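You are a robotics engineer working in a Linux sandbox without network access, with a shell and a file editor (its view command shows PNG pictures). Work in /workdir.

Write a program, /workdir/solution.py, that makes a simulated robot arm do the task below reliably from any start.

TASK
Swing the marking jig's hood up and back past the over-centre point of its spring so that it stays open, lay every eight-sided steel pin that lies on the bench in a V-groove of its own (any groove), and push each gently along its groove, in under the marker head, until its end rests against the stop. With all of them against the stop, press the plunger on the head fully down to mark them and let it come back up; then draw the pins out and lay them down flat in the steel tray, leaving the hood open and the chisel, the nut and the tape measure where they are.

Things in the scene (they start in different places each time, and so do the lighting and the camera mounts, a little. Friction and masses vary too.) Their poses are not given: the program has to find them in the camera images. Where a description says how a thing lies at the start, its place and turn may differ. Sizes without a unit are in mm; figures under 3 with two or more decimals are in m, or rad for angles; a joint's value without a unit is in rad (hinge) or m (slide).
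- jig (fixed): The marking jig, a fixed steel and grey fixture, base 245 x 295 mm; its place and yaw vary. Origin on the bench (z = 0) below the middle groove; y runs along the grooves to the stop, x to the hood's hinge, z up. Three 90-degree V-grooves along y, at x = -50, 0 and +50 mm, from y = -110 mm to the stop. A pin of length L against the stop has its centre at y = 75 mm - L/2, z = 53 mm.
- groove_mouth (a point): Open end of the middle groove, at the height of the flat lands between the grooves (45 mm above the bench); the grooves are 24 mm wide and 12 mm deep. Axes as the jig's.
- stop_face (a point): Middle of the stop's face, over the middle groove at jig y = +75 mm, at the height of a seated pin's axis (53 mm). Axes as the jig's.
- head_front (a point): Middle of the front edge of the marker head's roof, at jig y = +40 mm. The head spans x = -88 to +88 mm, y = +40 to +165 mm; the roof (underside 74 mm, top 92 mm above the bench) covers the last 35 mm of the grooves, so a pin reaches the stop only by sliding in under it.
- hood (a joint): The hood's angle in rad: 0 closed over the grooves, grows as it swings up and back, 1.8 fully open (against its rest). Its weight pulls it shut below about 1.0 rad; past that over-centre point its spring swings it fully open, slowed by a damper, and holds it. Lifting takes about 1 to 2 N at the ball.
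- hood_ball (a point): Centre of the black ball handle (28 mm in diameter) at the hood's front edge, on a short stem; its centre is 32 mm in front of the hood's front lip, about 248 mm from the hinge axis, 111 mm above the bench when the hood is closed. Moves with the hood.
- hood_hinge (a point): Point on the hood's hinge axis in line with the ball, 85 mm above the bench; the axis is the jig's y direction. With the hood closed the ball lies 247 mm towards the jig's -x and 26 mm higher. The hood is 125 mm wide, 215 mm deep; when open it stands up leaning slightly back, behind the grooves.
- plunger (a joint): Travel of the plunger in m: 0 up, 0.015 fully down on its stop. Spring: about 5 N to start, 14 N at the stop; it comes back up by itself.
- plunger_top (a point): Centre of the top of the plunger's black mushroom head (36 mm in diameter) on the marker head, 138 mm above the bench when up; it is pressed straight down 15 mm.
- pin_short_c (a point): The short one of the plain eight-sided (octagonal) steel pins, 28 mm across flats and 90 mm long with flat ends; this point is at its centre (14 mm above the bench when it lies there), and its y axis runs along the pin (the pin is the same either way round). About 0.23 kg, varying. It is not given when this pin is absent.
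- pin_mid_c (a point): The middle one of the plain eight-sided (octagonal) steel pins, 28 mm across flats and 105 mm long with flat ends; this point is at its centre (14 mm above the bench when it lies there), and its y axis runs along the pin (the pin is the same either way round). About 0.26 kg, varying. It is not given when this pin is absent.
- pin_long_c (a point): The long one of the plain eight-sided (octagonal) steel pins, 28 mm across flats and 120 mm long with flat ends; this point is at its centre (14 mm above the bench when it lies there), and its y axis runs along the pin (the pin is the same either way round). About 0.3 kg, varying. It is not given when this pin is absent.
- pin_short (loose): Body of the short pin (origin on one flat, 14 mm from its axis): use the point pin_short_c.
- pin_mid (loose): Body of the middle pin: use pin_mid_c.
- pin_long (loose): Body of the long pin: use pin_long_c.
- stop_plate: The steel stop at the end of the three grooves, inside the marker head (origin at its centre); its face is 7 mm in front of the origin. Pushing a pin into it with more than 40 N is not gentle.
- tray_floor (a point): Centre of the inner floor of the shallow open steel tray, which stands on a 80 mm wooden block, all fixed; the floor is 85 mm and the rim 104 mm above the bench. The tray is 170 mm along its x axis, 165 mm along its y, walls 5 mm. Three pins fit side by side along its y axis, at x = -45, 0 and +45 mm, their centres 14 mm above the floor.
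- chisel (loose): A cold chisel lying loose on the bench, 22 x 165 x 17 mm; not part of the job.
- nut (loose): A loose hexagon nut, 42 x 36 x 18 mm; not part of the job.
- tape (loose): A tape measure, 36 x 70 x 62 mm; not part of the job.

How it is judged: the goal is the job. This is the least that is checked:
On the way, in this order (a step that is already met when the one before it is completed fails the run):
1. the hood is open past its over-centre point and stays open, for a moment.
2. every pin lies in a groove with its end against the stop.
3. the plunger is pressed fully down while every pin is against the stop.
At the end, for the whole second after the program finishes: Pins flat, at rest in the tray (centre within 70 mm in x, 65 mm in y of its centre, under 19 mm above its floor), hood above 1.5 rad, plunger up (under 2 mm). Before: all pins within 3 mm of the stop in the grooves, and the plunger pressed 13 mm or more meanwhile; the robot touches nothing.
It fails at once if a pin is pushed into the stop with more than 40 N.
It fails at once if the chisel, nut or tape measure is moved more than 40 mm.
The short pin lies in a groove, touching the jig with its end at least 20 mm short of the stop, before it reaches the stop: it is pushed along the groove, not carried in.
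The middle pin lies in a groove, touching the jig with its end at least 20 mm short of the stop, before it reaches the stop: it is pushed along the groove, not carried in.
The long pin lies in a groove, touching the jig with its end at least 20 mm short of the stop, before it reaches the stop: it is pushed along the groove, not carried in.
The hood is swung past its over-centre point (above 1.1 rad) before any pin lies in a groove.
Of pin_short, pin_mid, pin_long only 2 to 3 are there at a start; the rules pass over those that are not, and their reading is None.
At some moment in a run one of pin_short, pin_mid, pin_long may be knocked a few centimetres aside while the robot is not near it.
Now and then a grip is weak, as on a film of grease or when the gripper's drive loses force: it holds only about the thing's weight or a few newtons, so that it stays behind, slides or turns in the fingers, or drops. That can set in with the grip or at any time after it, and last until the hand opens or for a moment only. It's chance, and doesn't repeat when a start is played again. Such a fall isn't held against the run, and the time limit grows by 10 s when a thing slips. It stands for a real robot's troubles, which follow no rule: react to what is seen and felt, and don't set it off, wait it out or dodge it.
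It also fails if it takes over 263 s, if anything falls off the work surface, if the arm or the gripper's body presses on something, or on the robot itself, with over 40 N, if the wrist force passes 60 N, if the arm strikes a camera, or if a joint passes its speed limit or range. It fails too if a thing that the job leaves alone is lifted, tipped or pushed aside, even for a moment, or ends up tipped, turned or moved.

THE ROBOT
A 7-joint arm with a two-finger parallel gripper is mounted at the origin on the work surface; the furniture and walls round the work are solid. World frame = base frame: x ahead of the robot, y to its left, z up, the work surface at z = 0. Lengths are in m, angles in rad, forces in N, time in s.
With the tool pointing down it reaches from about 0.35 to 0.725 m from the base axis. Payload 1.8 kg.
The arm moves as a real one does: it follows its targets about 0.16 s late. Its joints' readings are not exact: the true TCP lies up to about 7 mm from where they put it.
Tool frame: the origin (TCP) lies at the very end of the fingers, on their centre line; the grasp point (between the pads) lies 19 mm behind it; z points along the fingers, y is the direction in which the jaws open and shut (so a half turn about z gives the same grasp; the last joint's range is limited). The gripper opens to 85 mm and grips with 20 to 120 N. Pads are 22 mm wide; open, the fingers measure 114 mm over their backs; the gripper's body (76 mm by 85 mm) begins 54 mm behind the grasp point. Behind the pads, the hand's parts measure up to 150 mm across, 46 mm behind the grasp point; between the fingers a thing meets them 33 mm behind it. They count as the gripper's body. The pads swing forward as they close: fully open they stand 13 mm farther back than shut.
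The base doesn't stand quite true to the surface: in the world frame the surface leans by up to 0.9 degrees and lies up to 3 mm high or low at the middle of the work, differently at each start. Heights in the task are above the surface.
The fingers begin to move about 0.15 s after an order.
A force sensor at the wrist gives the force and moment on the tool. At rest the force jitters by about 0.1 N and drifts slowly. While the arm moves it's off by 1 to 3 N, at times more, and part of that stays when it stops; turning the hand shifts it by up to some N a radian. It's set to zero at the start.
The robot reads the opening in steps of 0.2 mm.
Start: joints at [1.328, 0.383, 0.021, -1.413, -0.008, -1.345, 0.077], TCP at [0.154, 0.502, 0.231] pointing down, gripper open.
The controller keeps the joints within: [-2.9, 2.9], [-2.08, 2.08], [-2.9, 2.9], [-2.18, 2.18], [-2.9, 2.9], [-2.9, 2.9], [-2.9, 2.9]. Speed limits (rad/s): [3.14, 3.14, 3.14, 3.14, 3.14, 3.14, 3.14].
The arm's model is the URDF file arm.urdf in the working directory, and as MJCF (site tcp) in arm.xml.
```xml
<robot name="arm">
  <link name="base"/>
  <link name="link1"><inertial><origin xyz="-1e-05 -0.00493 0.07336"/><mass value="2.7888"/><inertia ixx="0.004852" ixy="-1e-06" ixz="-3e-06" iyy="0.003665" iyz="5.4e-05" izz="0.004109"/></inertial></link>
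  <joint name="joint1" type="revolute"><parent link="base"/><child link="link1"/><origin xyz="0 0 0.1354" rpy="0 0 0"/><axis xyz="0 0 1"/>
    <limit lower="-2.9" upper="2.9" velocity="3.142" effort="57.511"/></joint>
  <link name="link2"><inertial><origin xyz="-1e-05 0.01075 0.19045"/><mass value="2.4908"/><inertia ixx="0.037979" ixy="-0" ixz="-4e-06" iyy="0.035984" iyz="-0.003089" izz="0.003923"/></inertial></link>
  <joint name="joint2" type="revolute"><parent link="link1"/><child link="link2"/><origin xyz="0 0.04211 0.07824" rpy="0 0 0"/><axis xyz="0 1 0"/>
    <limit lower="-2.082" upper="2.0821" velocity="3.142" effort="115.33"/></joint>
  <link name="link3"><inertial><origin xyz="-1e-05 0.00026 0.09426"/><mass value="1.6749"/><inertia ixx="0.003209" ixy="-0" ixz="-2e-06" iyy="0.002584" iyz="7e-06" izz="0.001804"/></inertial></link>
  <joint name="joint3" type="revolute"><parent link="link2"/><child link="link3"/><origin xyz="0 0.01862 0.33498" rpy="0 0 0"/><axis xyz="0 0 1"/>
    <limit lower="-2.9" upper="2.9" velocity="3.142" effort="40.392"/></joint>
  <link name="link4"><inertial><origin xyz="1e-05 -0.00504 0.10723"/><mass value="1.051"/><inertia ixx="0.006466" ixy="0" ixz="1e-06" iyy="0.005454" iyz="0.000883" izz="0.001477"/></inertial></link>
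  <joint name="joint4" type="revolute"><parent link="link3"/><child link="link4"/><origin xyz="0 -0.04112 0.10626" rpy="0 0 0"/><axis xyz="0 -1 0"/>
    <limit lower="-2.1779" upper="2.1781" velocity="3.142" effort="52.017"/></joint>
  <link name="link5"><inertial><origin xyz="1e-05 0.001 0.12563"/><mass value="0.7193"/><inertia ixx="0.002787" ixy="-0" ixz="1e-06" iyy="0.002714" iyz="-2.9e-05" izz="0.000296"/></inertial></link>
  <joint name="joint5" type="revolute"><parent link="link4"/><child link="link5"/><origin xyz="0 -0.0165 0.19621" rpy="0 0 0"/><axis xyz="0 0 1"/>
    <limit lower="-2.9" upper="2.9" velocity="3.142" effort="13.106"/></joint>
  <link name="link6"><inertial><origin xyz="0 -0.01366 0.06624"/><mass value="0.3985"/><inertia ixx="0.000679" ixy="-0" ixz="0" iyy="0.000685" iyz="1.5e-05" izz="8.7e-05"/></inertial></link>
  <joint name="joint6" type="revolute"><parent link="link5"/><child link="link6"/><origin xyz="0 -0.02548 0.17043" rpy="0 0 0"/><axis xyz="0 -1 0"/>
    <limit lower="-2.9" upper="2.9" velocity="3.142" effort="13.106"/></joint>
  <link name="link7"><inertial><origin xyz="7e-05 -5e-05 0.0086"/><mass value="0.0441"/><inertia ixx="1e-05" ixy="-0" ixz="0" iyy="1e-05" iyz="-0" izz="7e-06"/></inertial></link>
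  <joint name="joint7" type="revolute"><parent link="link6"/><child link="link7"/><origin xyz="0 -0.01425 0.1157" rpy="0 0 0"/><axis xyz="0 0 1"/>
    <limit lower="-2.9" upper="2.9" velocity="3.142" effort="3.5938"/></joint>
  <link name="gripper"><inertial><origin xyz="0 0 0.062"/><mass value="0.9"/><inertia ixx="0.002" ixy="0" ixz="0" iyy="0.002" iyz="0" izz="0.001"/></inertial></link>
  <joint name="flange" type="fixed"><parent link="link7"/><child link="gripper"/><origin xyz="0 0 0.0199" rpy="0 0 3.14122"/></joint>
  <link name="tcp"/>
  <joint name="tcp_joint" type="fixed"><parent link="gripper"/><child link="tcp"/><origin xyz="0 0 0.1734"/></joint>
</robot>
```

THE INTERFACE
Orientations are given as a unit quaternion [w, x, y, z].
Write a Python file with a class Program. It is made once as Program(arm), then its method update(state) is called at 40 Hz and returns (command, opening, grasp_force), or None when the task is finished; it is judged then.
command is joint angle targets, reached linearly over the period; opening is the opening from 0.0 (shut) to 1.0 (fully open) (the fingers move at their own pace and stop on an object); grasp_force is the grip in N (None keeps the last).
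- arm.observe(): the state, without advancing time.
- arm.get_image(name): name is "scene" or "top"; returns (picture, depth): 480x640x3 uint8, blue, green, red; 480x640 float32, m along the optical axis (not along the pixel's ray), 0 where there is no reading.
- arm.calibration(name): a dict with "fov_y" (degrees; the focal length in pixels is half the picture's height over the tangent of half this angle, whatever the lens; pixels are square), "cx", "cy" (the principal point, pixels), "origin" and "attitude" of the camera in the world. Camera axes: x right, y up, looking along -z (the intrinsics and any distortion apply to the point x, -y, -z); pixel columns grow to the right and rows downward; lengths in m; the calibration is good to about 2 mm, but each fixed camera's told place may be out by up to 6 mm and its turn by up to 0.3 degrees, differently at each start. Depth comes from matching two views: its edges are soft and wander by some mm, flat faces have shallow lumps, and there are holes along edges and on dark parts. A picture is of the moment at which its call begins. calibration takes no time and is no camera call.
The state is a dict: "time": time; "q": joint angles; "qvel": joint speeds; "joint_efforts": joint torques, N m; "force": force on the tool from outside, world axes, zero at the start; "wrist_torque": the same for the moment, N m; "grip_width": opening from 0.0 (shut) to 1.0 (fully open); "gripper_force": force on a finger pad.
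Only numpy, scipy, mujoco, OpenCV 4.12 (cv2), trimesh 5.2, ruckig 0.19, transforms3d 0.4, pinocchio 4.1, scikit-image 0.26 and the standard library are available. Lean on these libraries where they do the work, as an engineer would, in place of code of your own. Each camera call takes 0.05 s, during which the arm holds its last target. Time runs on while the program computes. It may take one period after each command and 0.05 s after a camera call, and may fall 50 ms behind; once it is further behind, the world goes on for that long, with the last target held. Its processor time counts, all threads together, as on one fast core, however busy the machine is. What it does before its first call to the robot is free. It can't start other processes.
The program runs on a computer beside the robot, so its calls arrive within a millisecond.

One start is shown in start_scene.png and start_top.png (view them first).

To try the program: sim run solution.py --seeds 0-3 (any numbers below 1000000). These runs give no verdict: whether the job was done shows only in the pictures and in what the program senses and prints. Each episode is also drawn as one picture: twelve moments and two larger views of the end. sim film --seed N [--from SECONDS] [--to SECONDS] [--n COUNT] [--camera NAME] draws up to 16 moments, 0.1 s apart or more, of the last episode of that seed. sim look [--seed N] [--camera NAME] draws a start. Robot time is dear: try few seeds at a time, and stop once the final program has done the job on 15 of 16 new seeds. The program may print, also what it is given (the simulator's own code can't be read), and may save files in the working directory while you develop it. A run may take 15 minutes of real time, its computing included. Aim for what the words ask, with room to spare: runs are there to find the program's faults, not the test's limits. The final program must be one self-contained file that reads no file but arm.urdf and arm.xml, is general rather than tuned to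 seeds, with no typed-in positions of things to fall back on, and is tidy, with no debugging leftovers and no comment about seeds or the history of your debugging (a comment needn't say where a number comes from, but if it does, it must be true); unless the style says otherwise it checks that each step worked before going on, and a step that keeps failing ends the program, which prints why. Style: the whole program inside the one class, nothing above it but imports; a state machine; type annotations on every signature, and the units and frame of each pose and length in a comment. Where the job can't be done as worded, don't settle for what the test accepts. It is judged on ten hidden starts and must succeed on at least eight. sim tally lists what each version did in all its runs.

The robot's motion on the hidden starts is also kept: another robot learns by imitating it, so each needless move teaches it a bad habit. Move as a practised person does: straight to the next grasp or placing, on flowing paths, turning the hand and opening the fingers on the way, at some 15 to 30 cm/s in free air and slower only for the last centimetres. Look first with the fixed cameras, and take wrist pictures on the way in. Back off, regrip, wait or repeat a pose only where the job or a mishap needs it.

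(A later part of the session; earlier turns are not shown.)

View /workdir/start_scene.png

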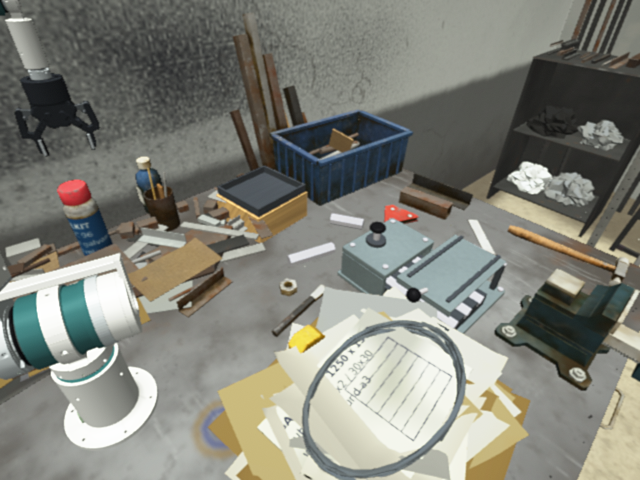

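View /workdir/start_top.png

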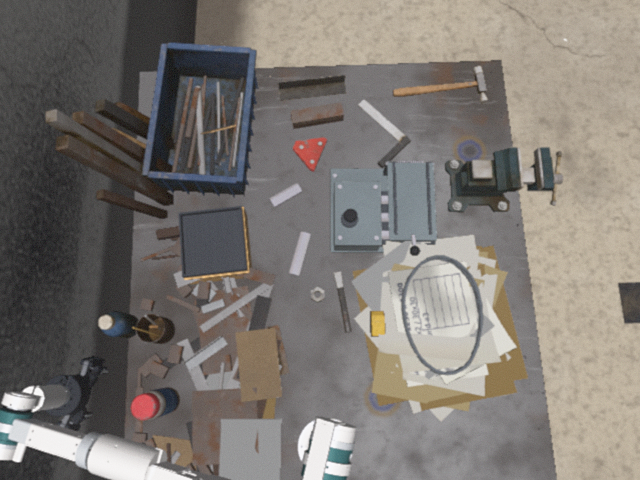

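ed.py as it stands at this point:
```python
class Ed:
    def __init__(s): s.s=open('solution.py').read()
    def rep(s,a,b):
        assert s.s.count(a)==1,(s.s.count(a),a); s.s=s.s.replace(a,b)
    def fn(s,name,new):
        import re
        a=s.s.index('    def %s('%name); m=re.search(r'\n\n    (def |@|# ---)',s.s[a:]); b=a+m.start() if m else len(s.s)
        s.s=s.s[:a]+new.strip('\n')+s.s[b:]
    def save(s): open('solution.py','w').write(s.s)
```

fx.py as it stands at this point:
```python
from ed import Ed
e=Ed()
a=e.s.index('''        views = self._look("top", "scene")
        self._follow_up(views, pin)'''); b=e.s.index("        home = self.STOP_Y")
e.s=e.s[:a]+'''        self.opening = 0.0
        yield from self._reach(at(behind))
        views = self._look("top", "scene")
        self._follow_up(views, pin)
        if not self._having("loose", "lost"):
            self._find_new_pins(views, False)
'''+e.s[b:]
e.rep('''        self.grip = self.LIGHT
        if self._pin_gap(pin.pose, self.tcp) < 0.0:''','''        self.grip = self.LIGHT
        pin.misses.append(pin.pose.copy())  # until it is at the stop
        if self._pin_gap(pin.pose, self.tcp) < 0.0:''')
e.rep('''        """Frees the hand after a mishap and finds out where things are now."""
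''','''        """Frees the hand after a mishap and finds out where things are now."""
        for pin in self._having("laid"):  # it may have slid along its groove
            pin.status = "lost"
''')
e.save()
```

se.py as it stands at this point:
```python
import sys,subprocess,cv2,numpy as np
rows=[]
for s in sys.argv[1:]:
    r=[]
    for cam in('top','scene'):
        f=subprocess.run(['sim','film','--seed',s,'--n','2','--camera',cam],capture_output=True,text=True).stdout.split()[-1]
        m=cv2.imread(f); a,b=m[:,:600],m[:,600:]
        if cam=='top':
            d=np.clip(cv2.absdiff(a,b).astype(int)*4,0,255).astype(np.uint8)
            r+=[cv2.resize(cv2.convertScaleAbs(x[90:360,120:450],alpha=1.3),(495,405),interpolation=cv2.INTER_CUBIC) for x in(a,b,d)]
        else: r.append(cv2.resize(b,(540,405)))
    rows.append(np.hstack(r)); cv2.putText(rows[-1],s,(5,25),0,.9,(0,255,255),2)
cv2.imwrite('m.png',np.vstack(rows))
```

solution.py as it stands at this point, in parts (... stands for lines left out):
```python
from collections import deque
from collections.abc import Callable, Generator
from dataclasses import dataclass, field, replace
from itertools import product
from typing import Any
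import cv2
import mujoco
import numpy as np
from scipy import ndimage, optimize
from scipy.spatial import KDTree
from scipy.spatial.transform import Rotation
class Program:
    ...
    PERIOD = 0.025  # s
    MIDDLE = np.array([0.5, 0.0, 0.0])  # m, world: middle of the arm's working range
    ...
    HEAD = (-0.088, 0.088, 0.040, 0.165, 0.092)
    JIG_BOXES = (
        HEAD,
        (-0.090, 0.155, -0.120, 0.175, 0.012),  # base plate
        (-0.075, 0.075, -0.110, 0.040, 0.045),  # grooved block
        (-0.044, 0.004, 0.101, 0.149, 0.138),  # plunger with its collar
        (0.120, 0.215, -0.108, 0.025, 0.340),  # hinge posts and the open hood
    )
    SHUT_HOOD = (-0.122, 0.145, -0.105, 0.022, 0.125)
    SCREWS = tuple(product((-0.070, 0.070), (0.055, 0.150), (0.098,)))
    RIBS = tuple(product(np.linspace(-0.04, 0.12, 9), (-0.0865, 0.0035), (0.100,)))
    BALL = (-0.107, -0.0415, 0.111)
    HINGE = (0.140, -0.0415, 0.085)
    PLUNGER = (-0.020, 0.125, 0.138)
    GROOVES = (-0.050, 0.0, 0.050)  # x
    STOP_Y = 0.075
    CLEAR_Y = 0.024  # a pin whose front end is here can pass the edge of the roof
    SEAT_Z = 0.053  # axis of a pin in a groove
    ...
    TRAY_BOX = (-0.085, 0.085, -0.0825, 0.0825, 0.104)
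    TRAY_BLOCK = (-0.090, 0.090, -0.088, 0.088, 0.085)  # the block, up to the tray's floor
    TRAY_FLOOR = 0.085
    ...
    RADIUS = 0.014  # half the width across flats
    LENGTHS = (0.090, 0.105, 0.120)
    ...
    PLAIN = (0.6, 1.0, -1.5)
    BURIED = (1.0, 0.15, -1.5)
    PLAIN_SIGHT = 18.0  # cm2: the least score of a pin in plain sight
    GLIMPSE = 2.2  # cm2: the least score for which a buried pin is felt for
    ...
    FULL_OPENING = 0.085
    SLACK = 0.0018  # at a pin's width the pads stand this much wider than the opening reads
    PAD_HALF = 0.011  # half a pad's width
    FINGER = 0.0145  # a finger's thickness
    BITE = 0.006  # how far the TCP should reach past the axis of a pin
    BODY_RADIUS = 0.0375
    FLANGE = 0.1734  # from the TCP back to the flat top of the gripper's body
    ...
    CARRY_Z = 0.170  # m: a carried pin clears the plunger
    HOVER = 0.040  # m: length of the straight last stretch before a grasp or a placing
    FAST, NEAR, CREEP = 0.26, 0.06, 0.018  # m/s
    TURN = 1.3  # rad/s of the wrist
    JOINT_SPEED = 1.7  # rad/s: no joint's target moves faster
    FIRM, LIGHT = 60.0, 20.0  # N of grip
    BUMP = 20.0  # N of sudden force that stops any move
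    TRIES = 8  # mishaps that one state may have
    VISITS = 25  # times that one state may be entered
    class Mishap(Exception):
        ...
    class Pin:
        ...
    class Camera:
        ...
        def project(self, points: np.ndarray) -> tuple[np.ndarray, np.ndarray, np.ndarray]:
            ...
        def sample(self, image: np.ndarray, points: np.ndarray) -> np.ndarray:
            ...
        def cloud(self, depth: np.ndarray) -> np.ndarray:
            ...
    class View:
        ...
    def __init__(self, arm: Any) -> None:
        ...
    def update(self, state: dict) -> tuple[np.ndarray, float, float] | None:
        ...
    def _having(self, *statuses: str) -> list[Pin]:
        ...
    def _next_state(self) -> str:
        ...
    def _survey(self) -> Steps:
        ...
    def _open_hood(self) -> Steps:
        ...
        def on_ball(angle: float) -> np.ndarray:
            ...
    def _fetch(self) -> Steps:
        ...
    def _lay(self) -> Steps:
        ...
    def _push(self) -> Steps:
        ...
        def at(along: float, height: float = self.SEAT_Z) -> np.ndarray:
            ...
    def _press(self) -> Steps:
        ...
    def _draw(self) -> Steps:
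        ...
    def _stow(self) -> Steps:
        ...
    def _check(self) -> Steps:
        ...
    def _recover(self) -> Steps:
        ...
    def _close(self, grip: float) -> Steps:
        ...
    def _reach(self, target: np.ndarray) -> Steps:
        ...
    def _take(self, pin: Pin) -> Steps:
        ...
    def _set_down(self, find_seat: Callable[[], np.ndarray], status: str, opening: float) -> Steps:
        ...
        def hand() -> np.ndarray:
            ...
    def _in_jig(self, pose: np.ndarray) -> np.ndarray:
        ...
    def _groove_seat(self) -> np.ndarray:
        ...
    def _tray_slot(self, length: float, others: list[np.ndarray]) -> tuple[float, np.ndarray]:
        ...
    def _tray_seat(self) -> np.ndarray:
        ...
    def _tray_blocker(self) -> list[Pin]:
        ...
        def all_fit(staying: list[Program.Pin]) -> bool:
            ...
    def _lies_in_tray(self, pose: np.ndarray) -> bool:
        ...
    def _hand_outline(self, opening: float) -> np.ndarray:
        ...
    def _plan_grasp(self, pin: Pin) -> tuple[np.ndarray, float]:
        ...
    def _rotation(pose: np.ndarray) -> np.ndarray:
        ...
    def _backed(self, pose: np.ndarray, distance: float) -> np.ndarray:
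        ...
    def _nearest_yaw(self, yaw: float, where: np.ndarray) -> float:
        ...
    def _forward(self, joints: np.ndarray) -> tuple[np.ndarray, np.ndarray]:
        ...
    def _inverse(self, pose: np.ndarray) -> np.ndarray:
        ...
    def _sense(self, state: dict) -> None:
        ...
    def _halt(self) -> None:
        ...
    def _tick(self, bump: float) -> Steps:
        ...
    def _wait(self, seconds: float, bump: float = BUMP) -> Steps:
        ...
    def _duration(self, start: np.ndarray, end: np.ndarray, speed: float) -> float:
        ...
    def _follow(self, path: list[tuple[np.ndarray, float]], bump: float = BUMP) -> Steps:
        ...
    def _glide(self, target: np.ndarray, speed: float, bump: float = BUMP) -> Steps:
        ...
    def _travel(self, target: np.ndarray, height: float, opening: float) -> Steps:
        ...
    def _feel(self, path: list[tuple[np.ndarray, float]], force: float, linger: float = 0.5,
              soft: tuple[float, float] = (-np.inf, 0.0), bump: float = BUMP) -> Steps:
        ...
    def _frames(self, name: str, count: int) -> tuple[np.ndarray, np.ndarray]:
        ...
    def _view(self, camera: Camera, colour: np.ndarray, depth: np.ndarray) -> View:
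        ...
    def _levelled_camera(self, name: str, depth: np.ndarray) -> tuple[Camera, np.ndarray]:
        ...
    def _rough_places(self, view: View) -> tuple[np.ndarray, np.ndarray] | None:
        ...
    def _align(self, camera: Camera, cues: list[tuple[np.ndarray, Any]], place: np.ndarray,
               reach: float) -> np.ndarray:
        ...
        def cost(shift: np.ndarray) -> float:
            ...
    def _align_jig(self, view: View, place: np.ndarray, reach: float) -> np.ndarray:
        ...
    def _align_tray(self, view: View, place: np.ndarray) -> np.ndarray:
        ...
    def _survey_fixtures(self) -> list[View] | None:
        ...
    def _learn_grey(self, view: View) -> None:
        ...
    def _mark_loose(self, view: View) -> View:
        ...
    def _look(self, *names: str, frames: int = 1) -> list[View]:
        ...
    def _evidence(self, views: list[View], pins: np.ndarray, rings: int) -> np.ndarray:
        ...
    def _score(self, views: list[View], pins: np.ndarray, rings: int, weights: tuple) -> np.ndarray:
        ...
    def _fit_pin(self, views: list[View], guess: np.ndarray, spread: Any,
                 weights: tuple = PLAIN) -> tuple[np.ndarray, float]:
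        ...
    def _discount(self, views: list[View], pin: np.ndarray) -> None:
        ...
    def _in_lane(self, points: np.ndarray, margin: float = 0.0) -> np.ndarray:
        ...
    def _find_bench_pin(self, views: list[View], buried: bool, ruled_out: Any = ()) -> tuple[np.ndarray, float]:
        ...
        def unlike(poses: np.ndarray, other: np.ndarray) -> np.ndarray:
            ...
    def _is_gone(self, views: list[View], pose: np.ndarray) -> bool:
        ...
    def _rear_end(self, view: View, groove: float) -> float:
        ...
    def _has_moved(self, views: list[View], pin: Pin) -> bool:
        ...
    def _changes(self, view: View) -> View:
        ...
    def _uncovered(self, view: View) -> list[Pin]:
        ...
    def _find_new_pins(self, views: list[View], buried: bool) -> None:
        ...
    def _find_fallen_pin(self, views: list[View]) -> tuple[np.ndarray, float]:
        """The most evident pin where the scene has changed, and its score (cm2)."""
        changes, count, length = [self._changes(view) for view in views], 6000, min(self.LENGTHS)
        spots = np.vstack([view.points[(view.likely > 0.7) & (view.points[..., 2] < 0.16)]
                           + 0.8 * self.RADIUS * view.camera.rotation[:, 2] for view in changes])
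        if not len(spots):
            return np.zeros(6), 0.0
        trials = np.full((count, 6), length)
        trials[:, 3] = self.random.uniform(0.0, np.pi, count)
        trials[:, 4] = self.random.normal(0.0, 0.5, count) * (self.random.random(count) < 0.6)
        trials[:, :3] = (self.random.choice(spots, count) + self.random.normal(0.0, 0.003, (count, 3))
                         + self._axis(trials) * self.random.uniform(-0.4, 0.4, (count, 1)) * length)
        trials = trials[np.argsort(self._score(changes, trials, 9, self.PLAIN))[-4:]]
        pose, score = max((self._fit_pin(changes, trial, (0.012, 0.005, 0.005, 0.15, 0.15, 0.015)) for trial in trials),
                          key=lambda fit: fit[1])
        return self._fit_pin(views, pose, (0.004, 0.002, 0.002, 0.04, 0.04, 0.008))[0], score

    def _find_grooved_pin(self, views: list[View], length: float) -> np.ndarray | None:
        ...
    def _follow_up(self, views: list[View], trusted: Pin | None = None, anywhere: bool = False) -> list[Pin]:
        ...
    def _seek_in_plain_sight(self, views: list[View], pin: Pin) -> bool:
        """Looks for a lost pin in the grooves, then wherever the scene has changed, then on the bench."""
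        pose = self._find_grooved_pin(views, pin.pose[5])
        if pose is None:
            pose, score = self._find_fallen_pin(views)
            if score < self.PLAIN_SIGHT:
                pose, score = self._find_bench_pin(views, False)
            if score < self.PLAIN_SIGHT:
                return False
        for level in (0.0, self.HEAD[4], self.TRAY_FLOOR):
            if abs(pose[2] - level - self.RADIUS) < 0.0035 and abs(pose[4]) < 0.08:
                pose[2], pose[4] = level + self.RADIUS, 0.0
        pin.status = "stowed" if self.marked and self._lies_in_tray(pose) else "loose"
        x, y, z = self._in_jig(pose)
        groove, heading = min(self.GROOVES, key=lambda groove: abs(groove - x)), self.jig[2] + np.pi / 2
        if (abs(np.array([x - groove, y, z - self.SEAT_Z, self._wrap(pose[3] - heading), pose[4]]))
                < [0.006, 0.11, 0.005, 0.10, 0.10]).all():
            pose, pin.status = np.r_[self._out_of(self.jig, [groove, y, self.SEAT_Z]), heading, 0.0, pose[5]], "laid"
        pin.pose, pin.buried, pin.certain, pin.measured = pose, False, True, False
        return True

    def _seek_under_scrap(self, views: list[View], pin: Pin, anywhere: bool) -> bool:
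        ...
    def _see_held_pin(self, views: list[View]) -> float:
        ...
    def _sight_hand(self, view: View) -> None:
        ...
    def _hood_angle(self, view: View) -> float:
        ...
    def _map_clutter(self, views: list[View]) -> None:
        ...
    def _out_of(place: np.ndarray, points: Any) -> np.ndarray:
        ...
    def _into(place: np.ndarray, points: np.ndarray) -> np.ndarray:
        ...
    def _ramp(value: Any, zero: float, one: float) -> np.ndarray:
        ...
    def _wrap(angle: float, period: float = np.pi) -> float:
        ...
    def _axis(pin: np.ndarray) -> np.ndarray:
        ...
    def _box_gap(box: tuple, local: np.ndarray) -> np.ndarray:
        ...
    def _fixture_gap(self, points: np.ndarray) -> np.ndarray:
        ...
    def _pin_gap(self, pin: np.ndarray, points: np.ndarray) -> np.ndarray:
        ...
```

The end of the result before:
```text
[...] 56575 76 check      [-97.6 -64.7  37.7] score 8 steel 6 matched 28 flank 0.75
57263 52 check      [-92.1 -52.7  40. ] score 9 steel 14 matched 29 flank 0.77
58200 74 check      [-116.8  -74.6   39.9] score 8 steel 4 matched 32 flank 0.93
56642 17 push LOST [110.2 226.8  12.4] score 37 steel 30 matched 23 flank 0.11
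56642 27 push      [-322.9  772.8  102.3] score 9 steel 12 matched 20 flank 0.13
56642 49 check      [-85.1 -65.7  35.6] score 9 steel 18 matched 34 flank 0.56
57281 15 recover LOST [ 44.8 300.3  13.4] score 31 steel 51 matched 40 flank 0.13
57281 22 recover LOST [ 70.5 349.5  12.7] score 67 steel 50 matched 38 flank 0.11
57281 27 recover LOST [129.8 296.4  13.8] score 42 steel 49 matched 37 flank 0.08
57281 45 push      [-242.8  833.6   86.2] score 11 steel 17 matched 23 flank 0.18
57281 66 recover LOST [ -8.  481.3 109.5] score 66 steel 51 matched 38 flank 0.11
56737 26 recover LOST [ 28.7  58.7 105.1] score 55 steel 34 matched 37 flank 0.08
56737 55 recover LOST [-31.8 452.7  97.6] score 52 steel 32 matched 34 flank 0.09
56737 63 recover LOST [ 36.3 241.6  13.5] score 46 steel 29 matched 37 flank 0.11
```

```bash
cd /workdir && cp solution.py sol_v12.py && cat > fx.py <<'EOF'
from ed import Ed
e=Ed()
e.rep('''        return self._fit_pin(views, pose, (0.004, 0.002, 0.002, 0.04, 0.04, 0.008))[0], score
''','''        pose = self._fit_pin(views, pose, (0.004, 0.002, 0.002, 0.04, 0.04, 0.008))[0]
        aside = 0.024 * np.array([-np.sin(pose[3]), np.cos(pose[3]), 0.0, 0.0, 0.0, 0.0])
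        matched = self._evidence(views, np.array([pose, pose + aside, pose - aside]), 24)[:, 1]
        return pose, score if max(matched[1:]) < 0.45 * matched[0] else 0.0  # a sheet carries on sideways
''')
e.rep('''            if score < self.PLAIN_SIGHT:
                pose, score = self._find_bench_pin(views, False)
''','''            if score < 1.6 * self.PLAIN_SIGHT:
                pose, score = max((pose, score), self._find_bench_pin(views, False), key=lambda fit: fit[1])
''')
e.save()
EOF
python fx.py; awk 'length>120' solution.py; cp dev.py hid.py && cat >> hid.py <<'EOF'

Dev=Program
class Program(Dev):
    """lets the ball go once, lets the first pin stay behind once, and stops early"""
    a=b=True; until=0
    def update(s,st):
        r=super().update(st)
        if r is None or s._having('seated'): return None
        if s.a and s.state=='open hood' and s.opening==0 and s.tcp[2]>(.2 if s.jig[2]>0 else .27): s.a=False; s.until=st['time']+.35; print('   LET GO ball',s.tcp)
        if s.b and s._having('held'): s.b=False; s.until=st['time']+.45; print('   LET GO pin')
        return (r[0],.5,r[2]) if st['time']<s.until else r
EOF
sim run hid.py --seeds 400,403 | grep -v "held over\|grasp"
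```

```text
seed 400: ran (35.36 s, 0.36 s of it while the program computed)
  peaks (forces smoothed over 0.04 s; joint_speed as a share of its limit): {'wrist_N': 6.7, 'joint_speed': 0.29}
  printed:
       sight [-0.3  4.3 -3.9] d [-0.3  4.3 -3.9]  hood 0.08
    0.0 survey loose120 loose103 loose92
    0.6 open hood loose120 loose103 loose92
       sight [ 5.   5.8 -3.1] d [5.3 1.5 0.7]  hood 0.08
       LET GO ball [ 0.6 -0.2  0.3]
    8.4 fetch loose120 loose103 loose92
       sight [ 2.4  6.8 -3.7] d [-2.6  1.  -0.5]  hood 0.08
    10.6 s, fetch: the hood did not stay open
    10.6 recover loose120 loose103 loose92
    12.1 open hood loose120 loose103 loose92
    18.3 fetch loose120 loose103 loose92
       LET GO pin
    22.6 lay loose120 held103 loose92
    23.1 s, lay: the pin slipped out
    23.1 recover loose120 lost103 loose92
       fallen [ 518.6 -203.4   52.  2015.8   -0.1   90.3] jig [-44.2 -27.9  52. ] 0.0
    23.8 fetch loose120 loose104 loose92
    27.0 lay loose120 held104 loose92
       felt [ 51.  -28.1  48.7] F [-4.   2.5  3.9]
    30.5 push loose120 laid103 loose92
       felt [ 48.  -41.8  55.2] F [-2.2 -3.8 -0.5]
seed 403: ran (31.66 s, 0.48 s of it while the program computed)
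  peaks (forces smoothed over 0.04 s; joint_speed as a share of its limit): {'wrist_N': 6.31, 'joint_speed': 0.49}
  printed:
       sight [-2.  -1.7 -6.2] d [-2.  -1.7 -6.2]  hood 0.08
    0.0 survey loose120 loose91
    0.6 open hood loose120 loose91
       sight [ 1.5  0.4 -3.4] d [3.5 2.1 2.8]  hood 0.08
       LET GO ball [ 0.5 -0.2  0.2]
    7.4 s, open hood: the hood's ball slipped out
    7.4 recover loose120 loose91
       gone? True [ 455.8   76.2   14.  2154.5    0.    90.6] [25.  20.6 16.8]
       moved loose [-76.2 253.1  14. ]
       fallen [ 436.1  112.8   14.2 2134.6   11.5   98.7] jig [-91.5 291.7  14.2] 27.4
    8.2 open hood loose120 loose96
    14.6 fetch loose120 loose96
       sight [-3.5  2.4 -4.9] d [-4.4  1.8 -1.6]  hood 1.82
       LET GO pin
    18.8 lay held120 loose96
    19.3 s, lay: the pin slipped out
    19.3 recover lost120 loose96
       fallen [ 475.5 -229.9   36.2 1504.8    2.2  119.5] jig [-91.9 -53.2  36.2] 0.0
    20.0 fetch loose118 loose96
    23.3 lay held118 loose96
       felt [ 49.3 -37.1  47.9] F [ 1.8 -1.5  3.5]
    26.7 push laid119 loose96
       felt [ 47.1 -56.6  55.6] F [ 7.  -6.8  0.6]
seed 400 drawn, picture: /workdir/pics/film_142_400.png
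seed 403 drawn, picture: /workdir/pics/film_142_403.png
2 run
```

```bash
cd /workdir && md5sum solution.py && sim run solution.py --seeds 500-503 && python se.py 500 501 502 503
```

View /workdir/m.png

```text
55f3ac892ce4393f5960bbb71be0493d  solution.py
seed 500: ran (52.84 s, 0.32 s of it while the program computed)
  peaks (forces smoothed over 0.04 s; joint_speed as a share of its limit): {'wrist_N': 24.45, 'joint_speed': 0.42}
  printed:
    Done: 2 pins are marked and lie in the tray.
seed 501: ran (77.56 s, 0.38 s of it while the program computed)
  peaks (forces smoothed over 0.04 s; joint_speed as a share of its limit): {'wrist_N': 27.09, 'joint_speed': 0.36}
  printed:
    34.0 s, fetch: the fingers came down on something
    Done: 3 pins are marked and lie in the tray.
seed 502: ran (73.82 s, 0.29 s of it while the program computed)
  peaks (forces smoothed over 0.04 s; joint_speed as a share of its limit): {'wrist_N': 24.66, 'joint_speed': 0.25}
  printed:
    Done: 3 pins are marked and lie in the tray.
seed 503: ran (53.36 s, 0.51 s of it while the program computed)
  peaks (forces smoothed over 0.04 s; joint_speed as a share of its limit): {'wrist_N': 26.57, 'joint_speed': 0.39}
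  printed:
    Done: 2 pins are marked and lie in the tray.
seed 500 drawn, picture: /workdir/pics/film_146_500.png
seed 501 drawn, picture: /workdir/pics/film_146_501.png
seed 502 drawn, picture: /workdir/pics/film_146_502.png
seed 503 drawn, picture: /workdir/pics/film_146_503.png
4 run
```

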